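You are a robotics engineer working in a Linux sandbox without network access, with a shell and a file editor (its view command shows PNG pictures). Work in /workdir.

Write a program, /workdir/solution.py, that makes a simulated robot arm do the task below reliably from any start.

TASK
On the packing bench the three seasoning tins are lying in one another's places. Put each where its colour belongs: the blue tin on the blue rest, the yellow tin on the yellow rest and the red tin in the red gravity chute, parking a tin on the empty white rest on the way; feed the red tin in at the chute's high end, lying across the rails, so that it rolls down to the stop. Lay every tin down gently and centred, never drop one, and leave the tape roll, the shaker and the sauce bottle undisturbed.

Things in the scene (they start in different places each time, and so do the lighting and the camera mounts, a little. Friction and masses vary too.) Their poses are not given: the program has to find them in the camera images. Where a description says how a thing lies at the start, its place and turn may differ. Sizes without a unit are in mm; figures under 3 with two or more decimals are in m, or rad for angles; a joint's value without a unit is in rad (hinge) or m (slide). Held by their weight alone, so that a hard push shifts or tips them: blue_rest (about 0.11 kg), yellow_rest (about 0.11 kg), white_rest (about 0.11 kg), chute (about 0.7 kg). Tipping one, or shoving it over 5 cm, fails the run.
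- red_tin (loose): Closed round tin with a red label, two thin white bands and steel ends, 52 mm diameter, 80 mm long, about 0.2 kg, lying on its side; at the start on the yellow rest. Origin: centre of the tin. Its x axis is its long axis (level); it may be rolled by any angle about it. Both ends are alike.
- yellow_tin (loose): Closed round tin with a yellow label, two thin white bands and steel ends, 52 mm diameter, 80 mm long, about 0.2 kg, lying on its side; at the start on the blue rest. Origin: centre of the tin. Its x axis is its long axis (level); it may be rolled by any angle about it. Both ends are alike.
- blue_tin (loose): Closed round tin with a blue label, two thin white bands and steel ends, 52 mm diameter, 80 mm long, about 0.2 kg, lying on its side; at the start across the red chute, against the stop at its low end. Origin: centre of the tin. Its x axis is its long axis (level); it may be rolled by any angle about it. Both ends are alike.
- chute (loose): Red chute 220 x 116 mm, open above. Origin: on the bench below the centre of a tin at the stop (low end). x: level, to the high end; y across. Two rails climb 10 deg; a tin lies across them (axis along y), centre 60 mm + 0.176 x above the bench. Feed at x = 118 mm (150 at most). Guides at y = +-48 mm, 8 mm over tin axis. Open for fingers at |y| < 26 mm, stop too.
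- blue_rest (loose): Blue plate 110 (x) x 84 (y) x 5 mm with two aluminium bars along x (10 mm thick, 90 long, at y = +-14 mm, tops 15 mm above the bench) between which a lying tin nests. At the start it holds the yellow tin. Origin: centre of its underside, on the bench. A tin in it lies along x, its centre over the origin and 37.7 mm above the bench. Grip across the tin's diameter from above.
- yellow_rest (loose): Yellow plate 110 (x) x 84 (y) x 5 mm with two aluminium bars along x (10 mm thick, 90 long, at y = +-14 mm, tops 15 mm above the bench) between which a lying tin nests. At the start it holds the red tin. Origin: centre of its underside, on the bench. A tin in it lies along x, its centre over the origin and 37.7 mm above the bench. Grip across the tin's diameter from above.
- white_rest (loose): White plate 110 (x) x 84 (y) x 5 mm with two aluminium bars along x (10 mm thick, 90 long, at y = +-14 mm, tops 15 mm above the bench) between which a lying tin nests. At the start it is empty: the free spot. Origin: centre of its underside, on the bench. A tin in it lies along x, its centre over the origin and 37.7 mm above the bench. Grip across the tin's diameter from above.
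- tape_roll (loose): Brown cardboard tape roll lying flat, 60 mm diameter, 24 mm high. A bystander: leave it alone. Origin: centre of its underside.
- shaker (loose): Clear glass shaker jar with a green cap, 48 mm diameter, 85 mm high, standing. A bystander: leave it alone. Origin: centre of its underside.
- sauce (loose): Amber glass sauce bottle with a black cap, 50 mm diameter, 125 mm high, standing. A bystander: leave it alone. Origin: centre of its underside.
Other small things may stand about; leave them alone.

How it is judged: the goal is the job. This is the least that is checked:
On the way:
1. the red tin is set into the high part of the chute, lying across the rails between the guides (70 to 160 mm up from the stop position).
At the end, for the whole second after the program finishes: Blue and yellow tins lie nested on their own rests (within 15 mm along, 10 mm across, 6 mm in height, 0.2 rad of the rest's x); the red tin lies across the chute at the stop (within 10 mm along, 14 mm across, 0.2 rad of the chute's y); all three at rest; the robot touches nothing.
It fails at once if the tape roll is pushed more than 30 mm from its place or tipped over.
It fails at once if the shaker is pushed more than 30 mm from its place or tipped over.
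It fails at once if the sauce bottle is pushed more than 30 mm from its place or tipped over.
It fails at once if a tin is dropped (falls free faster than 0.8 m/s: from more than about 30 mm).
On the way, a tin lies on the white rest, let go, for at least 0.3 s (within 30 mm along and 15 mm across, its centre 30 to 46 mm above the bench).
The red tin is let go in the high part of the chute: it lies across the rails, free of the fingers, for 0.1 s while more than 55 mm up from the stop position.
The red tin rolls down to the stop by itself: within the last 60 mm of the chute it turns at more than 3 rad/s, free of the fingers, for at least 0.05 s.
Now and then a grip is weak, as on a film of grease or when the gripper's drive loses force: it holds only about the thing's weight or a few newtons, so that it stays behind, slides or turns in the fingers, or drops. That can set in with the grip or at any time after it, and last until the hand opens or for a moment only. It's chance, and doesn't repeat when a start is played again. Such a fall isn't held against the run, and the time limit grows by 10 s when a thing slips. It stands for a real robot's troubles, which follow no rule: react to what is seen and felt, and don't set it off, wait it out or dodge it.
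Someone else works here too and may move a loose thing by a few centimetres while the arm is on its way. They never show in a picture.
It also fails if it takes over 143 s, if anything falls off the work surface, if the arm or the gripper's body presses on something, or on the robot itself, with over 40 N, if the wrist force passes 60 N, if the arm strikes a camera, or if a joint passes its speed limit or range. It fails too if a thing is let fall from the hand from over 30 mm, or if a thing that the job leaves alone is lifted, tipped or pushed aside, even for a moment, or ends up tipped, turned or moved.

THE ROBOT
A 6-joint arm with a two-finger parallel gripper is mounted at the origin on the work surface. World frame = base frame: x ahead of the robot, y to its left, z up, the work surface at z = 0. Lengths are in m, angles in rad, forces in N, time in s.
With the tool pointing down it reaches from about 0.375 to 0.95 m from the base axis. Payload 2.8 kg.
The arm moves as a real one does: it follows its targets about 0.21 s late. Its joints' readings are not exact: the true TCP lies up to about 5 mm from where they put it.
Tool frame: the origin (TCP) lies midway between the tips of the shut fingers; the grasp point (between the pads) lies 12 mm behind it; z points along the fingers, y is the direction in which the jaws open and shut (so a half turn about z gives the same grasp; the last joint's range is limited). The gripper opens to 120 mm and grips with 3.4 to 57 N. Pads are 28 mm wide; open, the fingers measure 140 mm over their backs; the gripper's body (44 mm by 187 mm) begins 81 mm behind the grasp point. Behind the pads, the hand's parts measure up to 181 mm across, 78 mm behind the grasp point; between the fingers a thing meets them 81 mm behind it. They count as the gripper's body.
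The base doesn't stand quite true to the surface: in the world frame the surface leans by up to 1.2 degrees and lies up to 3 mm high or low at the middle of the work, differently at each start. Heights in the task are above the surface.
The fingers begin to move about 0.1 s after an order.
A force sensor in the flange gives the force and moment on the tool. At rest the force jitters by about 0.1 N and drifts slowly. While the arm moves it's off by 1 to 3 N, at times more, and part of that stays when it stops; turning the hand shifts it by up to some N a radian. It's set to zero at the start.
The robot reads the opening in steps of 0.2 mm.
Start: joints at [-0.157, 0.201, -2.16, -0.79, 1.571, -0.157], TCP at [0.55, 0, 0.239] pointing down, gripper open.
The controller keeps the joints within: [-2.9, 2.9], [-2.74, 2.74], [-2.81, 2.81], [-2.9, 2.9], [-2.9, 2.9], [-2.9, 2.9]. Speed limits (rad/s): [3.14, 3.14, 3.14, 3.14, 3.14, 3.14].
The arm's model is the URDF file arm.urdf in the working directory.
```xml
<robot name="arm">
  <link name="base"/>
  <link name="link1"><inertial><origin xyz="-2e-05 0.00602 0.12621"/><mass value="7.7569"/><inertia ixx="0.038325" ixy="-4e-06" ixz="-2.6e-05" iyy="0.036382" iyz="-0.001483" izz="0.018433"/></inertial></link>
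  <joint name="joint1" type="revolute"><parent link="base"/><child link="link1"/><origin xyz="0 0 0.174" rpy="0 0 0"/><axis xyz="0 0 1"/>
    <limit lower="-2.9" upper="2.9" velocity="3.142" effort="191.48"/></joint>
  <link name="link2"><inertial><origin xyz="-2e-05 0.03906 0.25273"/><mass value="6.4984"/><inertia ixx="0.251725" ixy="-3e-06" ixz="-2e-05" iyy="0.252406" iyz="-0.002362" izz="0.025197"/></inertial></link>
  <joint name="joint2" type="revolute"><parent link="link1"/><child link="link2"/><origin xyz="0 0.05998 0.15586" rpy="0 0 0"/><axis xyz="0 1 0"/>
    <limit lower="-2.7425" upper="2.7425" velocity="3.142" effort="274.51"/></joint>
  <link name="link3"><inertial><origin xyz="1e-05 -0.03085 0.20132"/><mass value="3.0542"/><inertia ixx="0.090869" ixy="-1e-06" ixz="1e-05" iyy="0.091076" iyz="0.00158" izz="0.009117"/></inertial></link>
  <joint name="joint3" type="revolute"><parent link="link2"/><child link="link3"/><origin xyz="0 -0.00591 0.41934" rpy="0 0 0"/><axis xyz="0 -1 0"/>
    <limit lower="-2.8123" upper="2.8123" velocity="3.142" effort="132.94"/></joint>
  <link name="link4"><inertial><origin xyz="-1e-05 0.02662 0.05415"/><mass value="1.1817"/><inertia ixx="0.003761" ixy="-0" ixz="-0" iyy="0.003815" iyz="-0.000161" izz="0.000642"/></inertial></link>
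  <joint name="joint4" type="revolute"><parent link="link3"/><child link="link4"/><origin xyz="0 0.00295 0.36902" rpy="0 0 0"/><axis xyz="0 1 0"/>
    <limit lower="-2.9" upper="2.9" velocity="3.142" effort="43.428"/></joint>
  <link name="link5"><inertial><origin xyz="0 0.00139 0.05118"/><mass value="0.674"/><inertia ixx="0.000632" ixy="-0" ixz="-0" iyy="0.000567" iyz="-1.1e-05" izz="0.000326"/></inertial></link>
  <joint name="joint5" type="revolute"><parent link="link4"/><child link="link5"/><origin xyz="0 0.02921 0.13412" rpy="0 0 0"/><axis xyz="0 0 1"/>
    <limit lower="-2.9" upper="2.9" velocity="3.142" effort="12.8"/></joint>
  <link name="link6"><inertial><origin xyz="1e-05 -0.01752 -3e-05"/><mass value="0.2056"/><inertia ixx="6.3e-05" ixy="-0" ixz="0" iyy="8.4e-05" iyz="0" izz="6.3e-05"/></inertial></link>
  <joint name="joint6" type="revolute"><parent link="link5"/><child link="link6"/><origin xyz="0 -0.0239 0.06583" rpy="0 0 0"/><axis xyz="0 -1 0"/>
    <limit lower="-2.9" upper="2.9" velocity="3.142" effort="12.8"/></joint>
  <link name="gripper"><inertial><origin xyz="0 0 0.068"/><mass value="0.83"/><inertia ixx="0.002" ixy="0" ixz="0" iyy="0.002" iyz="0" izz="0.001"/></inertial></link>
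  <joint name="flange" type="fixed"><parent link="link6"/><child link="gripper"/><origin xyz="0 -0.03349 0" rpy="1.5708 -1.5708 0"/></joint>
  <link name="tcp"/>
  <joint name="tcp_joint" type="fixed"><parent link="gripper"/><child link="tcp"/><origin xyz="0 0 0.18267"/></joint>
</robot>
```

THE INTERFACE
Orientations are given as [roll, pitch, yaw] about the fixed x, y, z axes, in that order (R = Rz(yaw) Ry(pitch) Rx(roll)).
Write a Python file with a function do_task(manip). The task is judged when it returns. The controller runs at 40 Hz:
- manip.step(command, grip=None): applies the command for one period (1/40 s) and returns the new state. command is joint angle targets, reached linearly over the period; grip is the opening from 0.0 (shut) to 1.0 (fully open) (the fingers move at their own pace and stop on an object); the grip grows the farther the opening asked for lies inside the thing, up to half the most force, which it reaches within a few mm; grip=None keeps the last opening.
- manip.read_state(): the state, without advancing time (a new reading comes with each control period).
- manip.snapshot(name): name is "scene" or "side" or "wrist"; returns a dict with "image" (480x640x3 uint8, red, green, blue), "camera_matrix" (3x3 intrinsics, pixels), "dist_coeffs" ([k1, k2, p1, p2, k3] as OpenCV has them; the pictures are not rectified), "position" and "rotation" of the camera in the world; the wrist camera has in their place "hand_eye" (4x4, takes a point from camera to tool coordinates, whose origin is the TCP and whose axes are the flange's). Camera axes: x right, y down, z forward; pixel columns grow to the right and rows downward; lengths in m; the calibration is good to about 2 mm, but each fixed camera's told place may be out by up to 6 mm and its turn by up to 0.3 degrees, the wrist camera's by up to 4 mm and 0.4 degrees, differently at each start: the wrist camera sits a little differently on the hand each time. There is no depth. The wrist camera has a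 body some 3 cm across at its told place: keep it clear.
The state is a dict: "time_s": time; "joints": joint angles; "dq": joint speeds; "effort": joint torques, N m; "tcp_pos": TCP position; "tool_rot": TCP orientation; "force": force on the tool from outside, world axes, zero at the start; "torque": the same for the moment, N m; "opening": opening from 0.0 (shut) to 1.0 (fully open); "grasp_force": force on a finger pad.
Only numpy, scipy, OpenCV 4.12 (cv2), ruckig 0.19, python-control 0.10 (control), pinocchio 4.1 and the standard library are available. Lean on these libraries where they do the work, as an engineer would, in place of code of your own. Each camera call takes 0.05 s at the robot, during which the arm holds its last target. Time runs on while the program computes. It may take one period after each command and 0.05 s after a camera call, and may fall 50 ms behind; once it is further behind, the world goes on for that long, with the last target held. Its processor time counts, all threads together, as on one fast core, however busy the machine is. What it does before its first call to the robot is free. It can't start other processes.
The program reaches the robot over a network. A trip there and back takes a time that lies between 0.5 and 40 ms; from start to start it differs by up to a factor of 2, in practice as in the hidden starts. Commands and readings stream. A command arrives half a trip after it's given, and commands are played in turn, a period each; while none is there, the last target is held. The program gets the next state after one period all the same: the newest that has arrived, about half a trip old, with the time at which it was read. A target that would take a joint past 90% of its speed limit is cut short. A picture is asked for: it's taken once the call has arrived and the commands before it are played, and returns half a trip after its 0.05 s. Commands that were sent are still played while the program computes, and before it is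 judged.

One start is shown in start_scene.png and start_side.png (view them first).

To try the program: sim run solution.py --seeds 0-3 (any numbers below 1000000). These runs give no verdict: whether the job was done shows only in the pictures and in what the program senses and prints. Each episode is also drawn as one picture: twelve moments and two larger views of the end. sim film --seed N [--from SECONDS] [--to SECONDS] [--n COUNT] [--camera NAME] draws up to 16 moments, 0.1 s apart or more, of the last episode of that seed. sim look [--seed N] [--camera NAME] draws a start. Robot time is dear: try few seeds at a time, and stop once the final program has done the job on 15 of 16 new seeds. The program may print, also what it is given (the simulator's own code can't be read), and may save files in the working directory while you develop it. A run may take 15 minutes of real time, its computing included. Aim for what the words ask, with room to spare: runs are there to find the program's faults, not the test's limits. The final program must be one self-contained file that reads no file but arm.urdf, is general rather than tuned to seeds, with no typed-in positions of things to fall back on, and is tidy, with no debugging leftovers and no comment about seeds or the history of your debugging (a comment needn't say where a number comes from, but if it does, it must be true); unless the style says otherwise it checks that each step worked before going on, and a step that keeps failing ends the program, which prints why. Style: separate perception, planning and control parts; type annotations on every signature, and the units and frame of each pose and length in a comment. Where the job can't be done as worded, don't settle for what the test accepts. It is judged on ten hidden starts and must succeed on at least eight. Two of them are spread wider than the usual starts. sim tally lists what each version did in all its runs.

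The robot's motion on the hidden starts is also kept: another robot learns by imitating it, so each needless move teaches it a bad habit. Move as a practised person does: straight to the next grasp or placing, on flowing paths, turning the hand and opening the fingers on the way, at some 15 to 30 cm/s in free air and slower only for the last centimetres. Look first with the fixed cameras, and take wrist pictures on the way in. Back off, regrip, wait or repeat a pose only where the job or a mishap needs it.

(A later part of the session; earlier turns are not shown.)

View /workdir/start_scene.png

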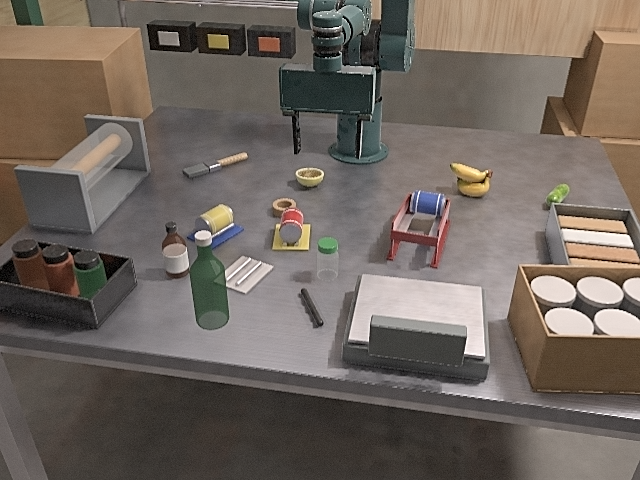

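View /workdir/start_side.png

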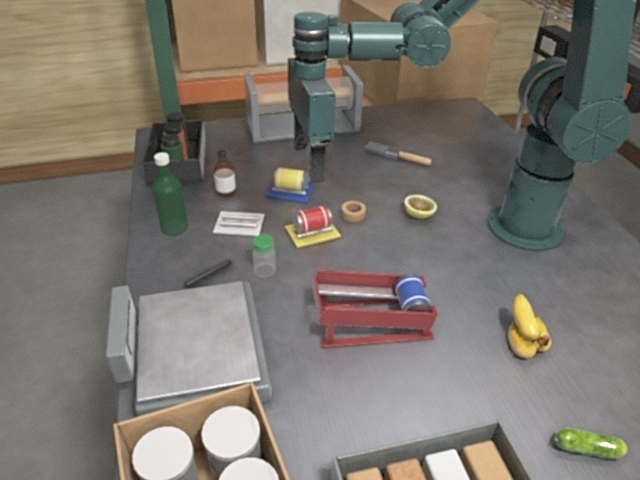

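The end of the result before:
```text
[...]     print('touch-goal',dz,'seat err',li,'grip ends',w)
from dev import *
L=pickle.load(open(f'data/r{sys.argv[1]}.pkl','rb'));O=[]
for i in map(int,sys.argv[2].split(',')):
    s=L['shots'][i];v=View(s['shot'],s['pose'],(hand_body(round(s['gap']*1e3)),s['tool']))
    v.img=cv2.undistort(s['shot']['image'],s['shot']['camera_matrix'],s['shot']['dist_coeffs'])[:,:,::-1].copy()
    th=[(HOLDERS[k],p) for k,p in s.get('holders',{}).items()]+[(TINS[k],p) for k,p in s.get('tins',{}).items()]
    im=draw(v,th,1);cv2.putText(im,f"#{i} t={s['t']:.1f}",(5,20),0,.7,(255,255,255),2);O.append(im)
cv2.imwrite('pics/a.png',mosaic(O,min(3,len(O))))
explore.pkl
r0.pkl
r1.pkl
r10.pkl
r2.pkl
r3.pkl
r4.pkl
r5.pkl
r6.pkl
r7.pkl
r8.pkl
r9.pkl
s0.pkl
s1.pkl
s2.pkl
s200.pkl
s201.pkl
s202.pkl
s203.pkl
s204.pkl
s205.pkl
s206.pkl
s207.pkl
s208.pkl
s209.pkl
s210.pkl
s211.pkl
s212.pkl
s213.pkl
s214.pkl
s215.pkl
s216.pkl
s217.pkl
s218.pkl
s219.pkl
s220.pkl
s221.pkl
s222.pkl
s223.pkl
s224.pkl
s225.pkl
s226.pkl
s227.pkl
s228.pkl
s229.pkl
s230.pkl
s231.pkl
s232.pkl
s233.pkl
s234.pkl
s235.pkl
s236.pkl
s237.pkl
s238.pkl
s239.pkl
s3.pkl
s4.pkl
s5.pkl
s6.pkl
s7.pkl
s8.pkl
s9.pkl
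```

```bash
cd /workdir && python3 - <<'P'
import pickle,cv2,numpy as np
L=pickle.load(open('data/r9.pkl','rb'))
O=[]
for n in('scene','side'):
    S=[s['shot']['image'] for s in L['shots'] if s['name']==n]
    a,b=S[0].astype(float),S[-1].astype(float)
    O.append(np.hstack([S[-1][:,:,::-1],np.clip(128+3*(b-a),0,255).astype(np.uint8)[:,:,::-1]]))
cv2.imwrite('pics/a.png',np.vstack(O))
P
sim run solution.py --seeds 300-303; sim tally | tail -2
```

View /workdir/pics/a.png

```text
seed 300: ran (27.06 s, 0.82 s of it while the program computed)
  peaks (forces smoothed over 0.04 s; joint_speed as a share of its limit): {'wrist_N': 10.56, 'joint_speed': 0.38}
  printed:
    all three tins are in their places
seed 301: ran (27.7 s, 0.86 s of it while the program computed)
  peaks (forces smoothed over 0.04 s; joint_speed as a share of its limit): {'wrist_N': 12.8, 'joint_speed': 0.49}
  printed:
    all three tins are in their places
seed 302: ran (28.02 s, 0.77 s of it while the program computed)
  peaks (forces smoothed over 0.04 s; joint_speed as a share of its limit): {'wrist_N': 8.87, 'joint_speed': 0.49}
  printed:
    all three tins are in their places
seed 303: ran (29.68 s, 0.8 s of it while the program computed)
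  peaks (forces smoothed over 0.04 s; joint_speed as a share of its limit): {'wrist_N': 10.02, 'joint_speed': 0.33}
  printed:
    all three tins are in their places
seed 300 drawn, picture: /workdir/pics/film_80_300.png
seed 301 drawn, picture: /workdir/pics/film_80_301.png
seed 302 drawn, picture: /workdir/pics/film_80_302.png
seed 303 drawn, picture: /workdir/pics/film_80_303.png
4 run
version 13, logged.py: 1 runs, on seeds 7; peak wrist force 9 N, highest fall 1 mm, largest shift of a thing to be left alone 1 mm
version 14, solution.py as it stands: 4 runs, on seeds 300-303; peak wrist force 13 N, highest fall 0 mm, largest shift of a thing to be left alone 3 mm
```

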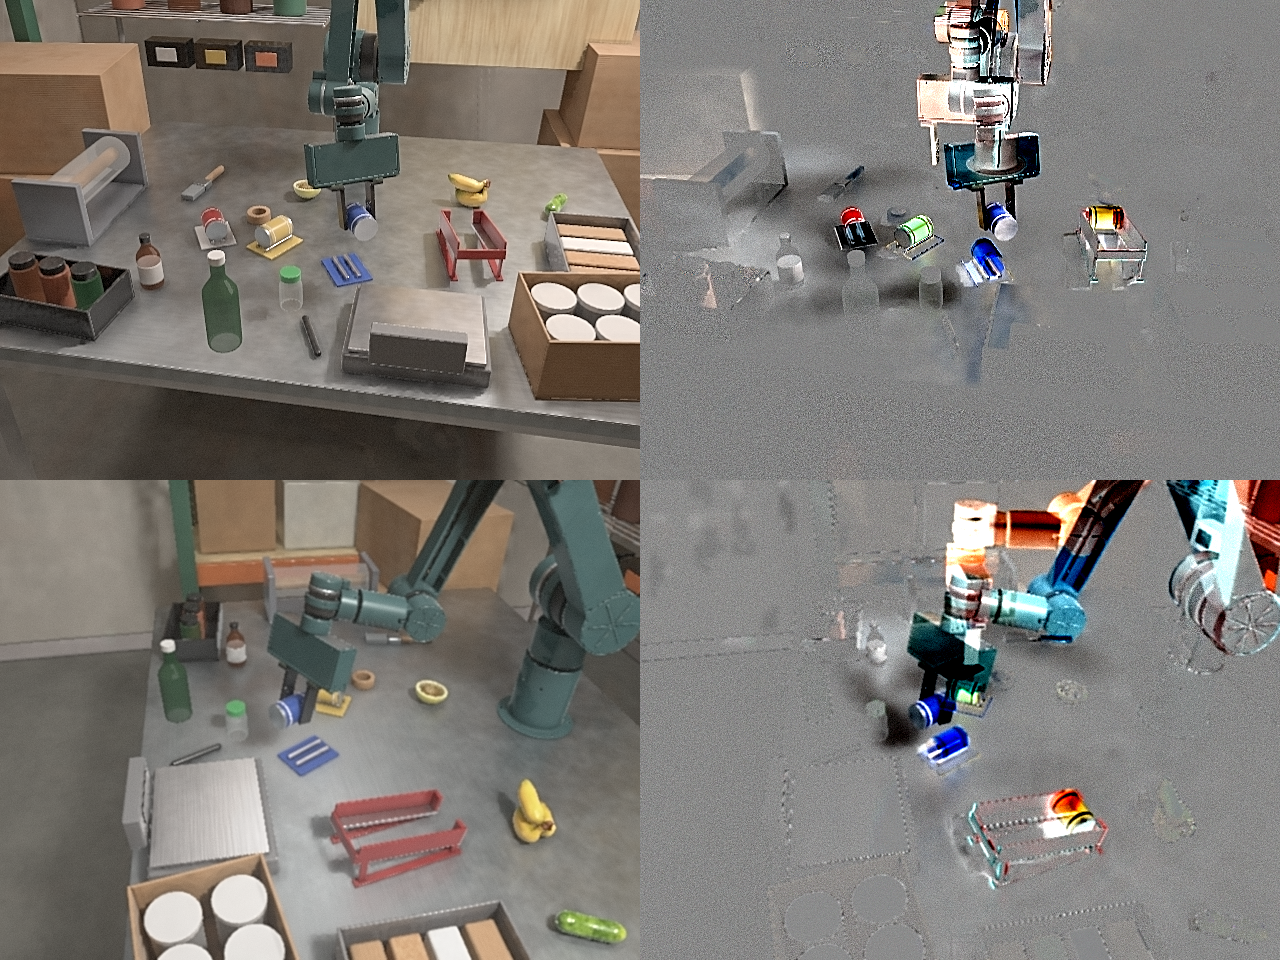

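View /workdir/pics/film_80_300.png

View /workdir/pics/film_80_301.png

View /workdir/pics/film_80_302.png

View /workdir/pics/film_80_303.png

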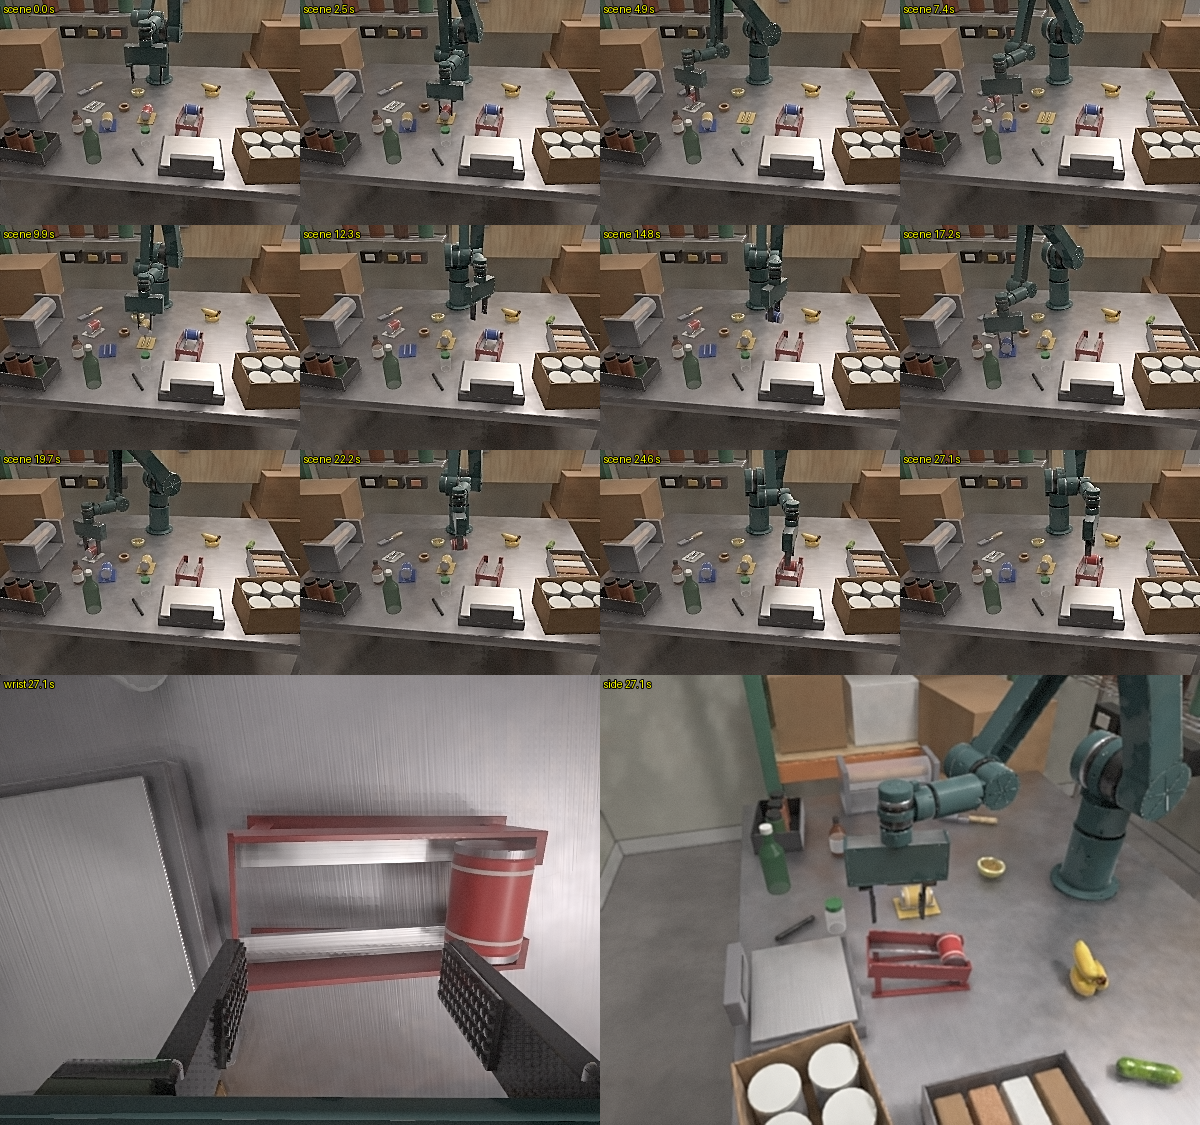

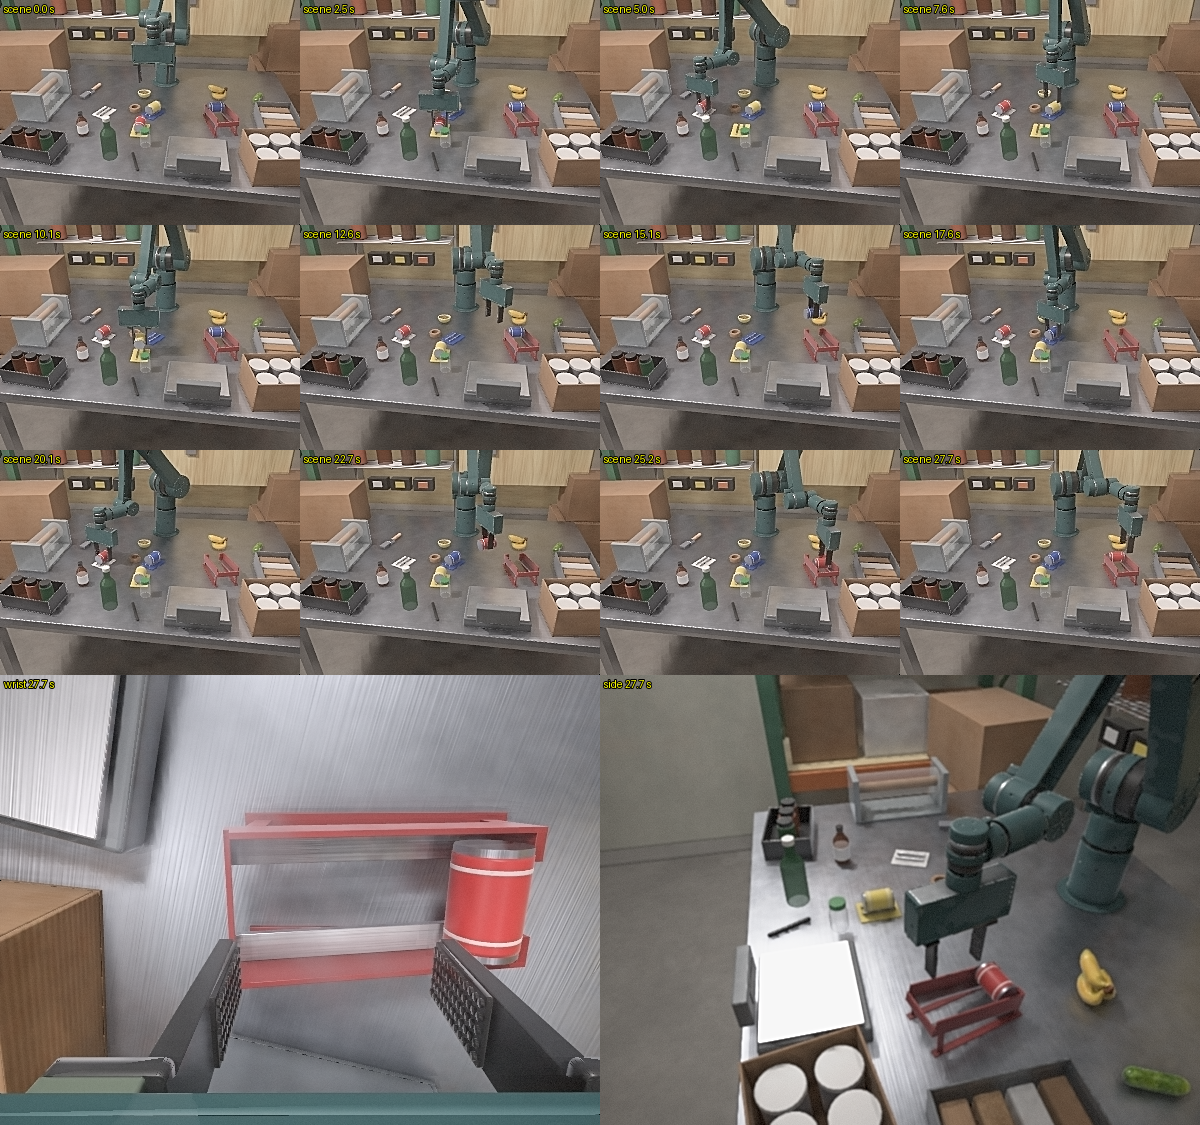

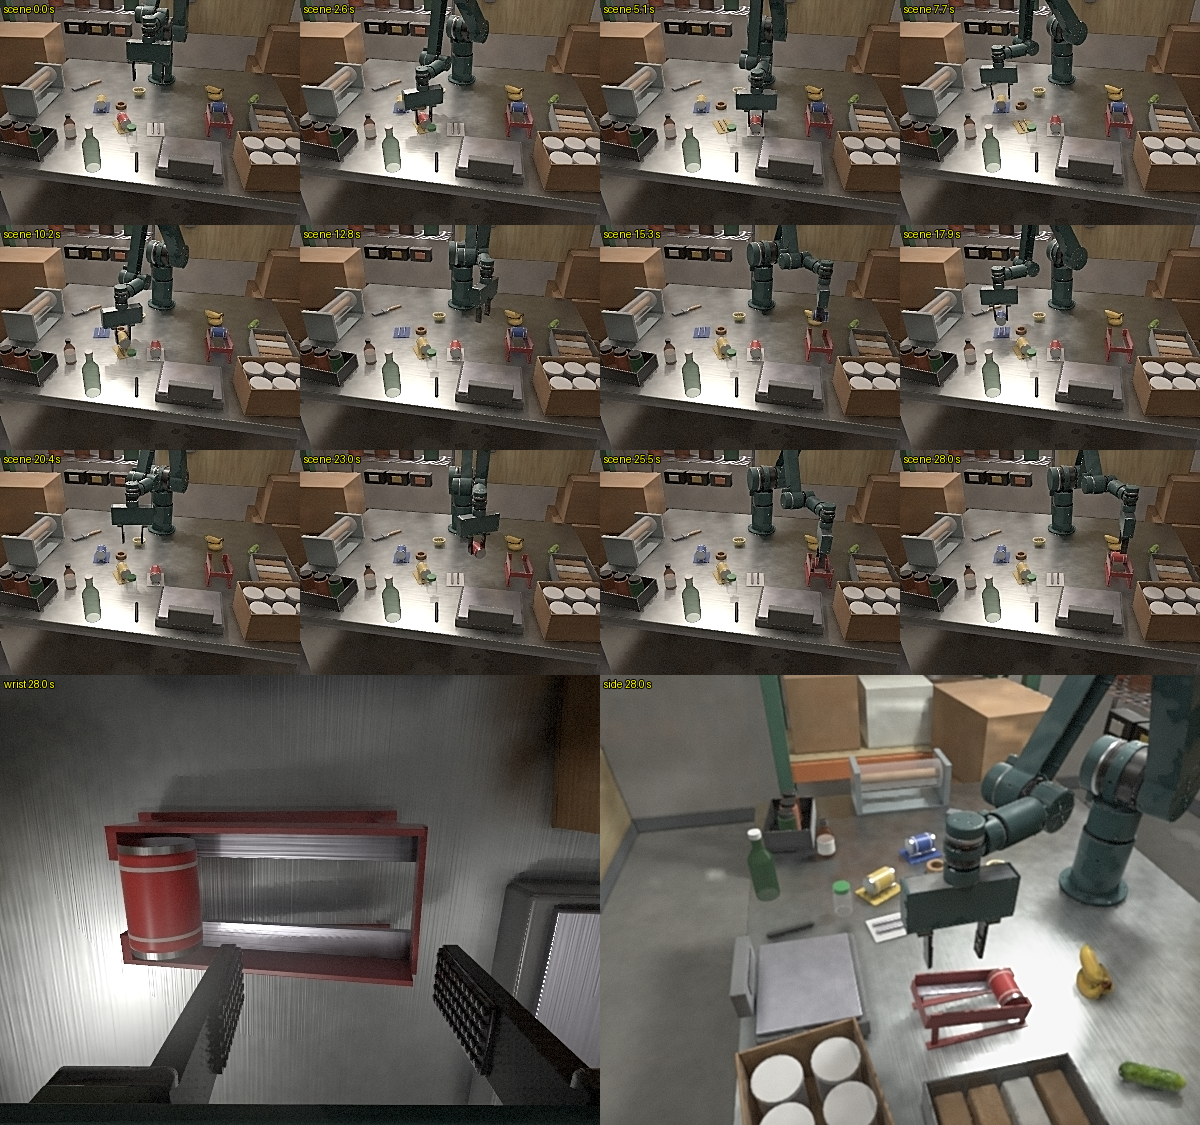

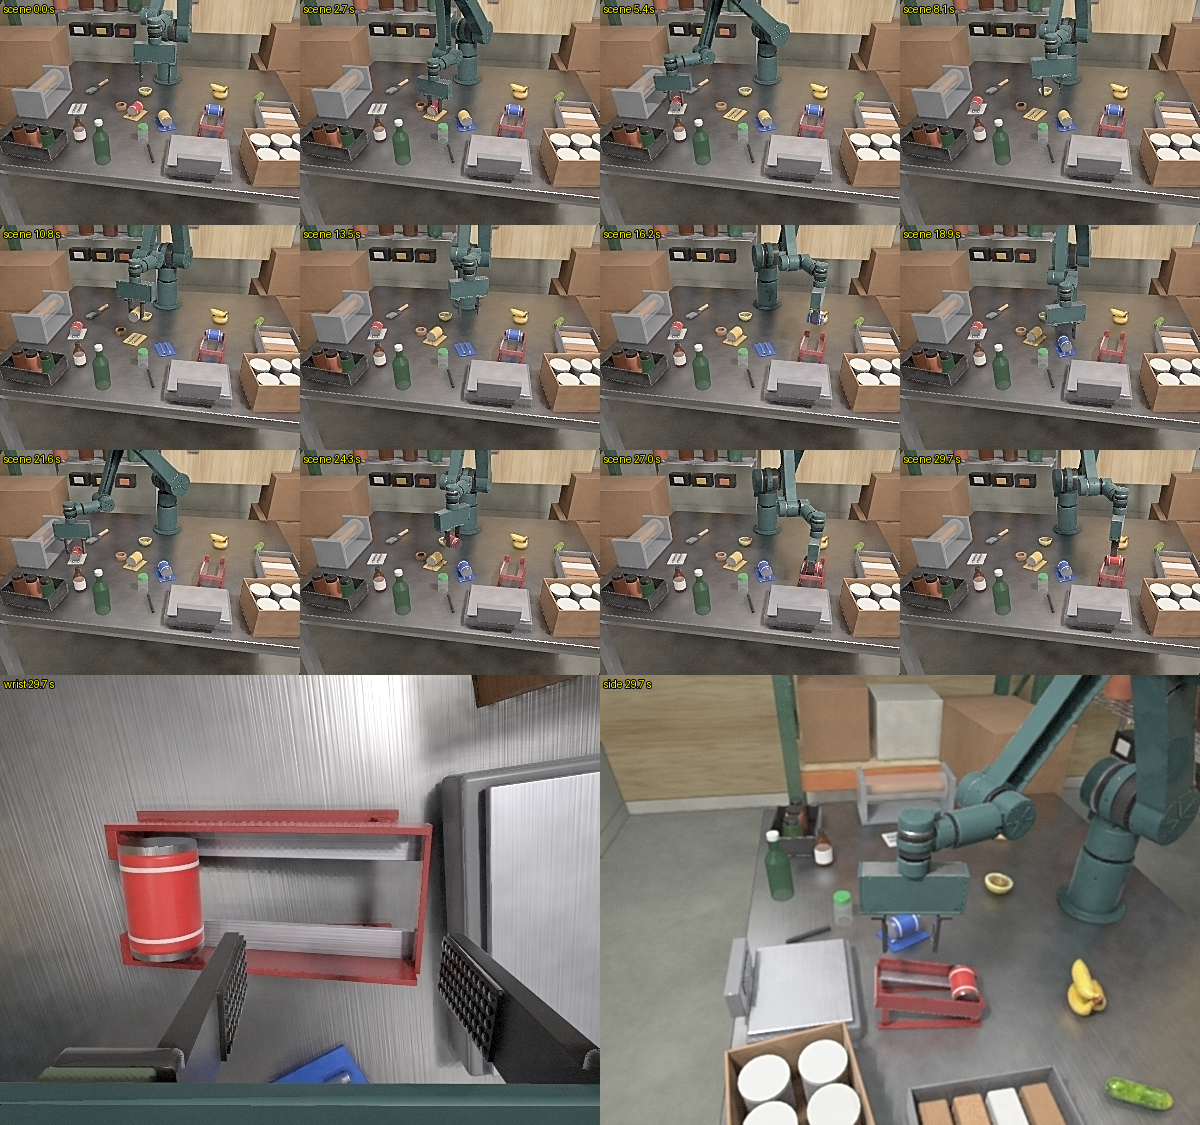

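```bash
cd /workdir && sim run solution.py --seeds 304-307; sim tally | tail -1
```

```text
seed 304: ran (27.61 s, 0.75 s of it while the program computed)
  peaks (forces smoothed over 0.04 s; joint_speed as a share of its limit): {'wrist_N': 10.06, 'joint_speed': 0.52}
  printed:
    all three tins are in their places
seed 305: ran (27.91 s, 0.7 s of it while the program computed)
  peaks (forces smoothed over 0.04 s; joint_speed as a share of its limit): {'wrist_N': 12.28, 'joint_speed': 0.45}
  printed:
    all three tins are in their places
seed 306: ran (31.02 s, 0.71 s of it while the program computed)
  peaks (forces smoothed over 0.04 s; joint_speed as a share of its limit): {'wrist_N': 12.36, 'joint_speed': 0.45}
  printed:
    all three tins are in their places
seed 307: ran (29.23 s, 0.82 s of it while the program computed)
  peaks (forces smoothed over 0.04 s; joint_speed as a share of its limit): {'wrist_N': 10.58, 'joint_speed': 0.39}
  printed:
    all three tins are in their places
seed 304 drawn, picture: /workdir/pics/film_84_304.png
seed 305 drawn, picture: /workdir/pics/film_84_305.png
seed 306 drawn, picture: /workdir/pics/film_84_306.png
seed 307 drawn, picture: /workdir/pics/film_84_307.png
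4 run
version 14, solution.py as it stands: 8 runs, on seeds 300-307; peak wrist force 13 N, highest fall 0 mm, largest shift of a thing to be left alone 3 mm
```

View /workdir/pics/film_84_304.png

View /workdir/pics/film_84_305.png

View /workdir/pics/film_84_306.png

View /workdir/pics/film_84_307.png

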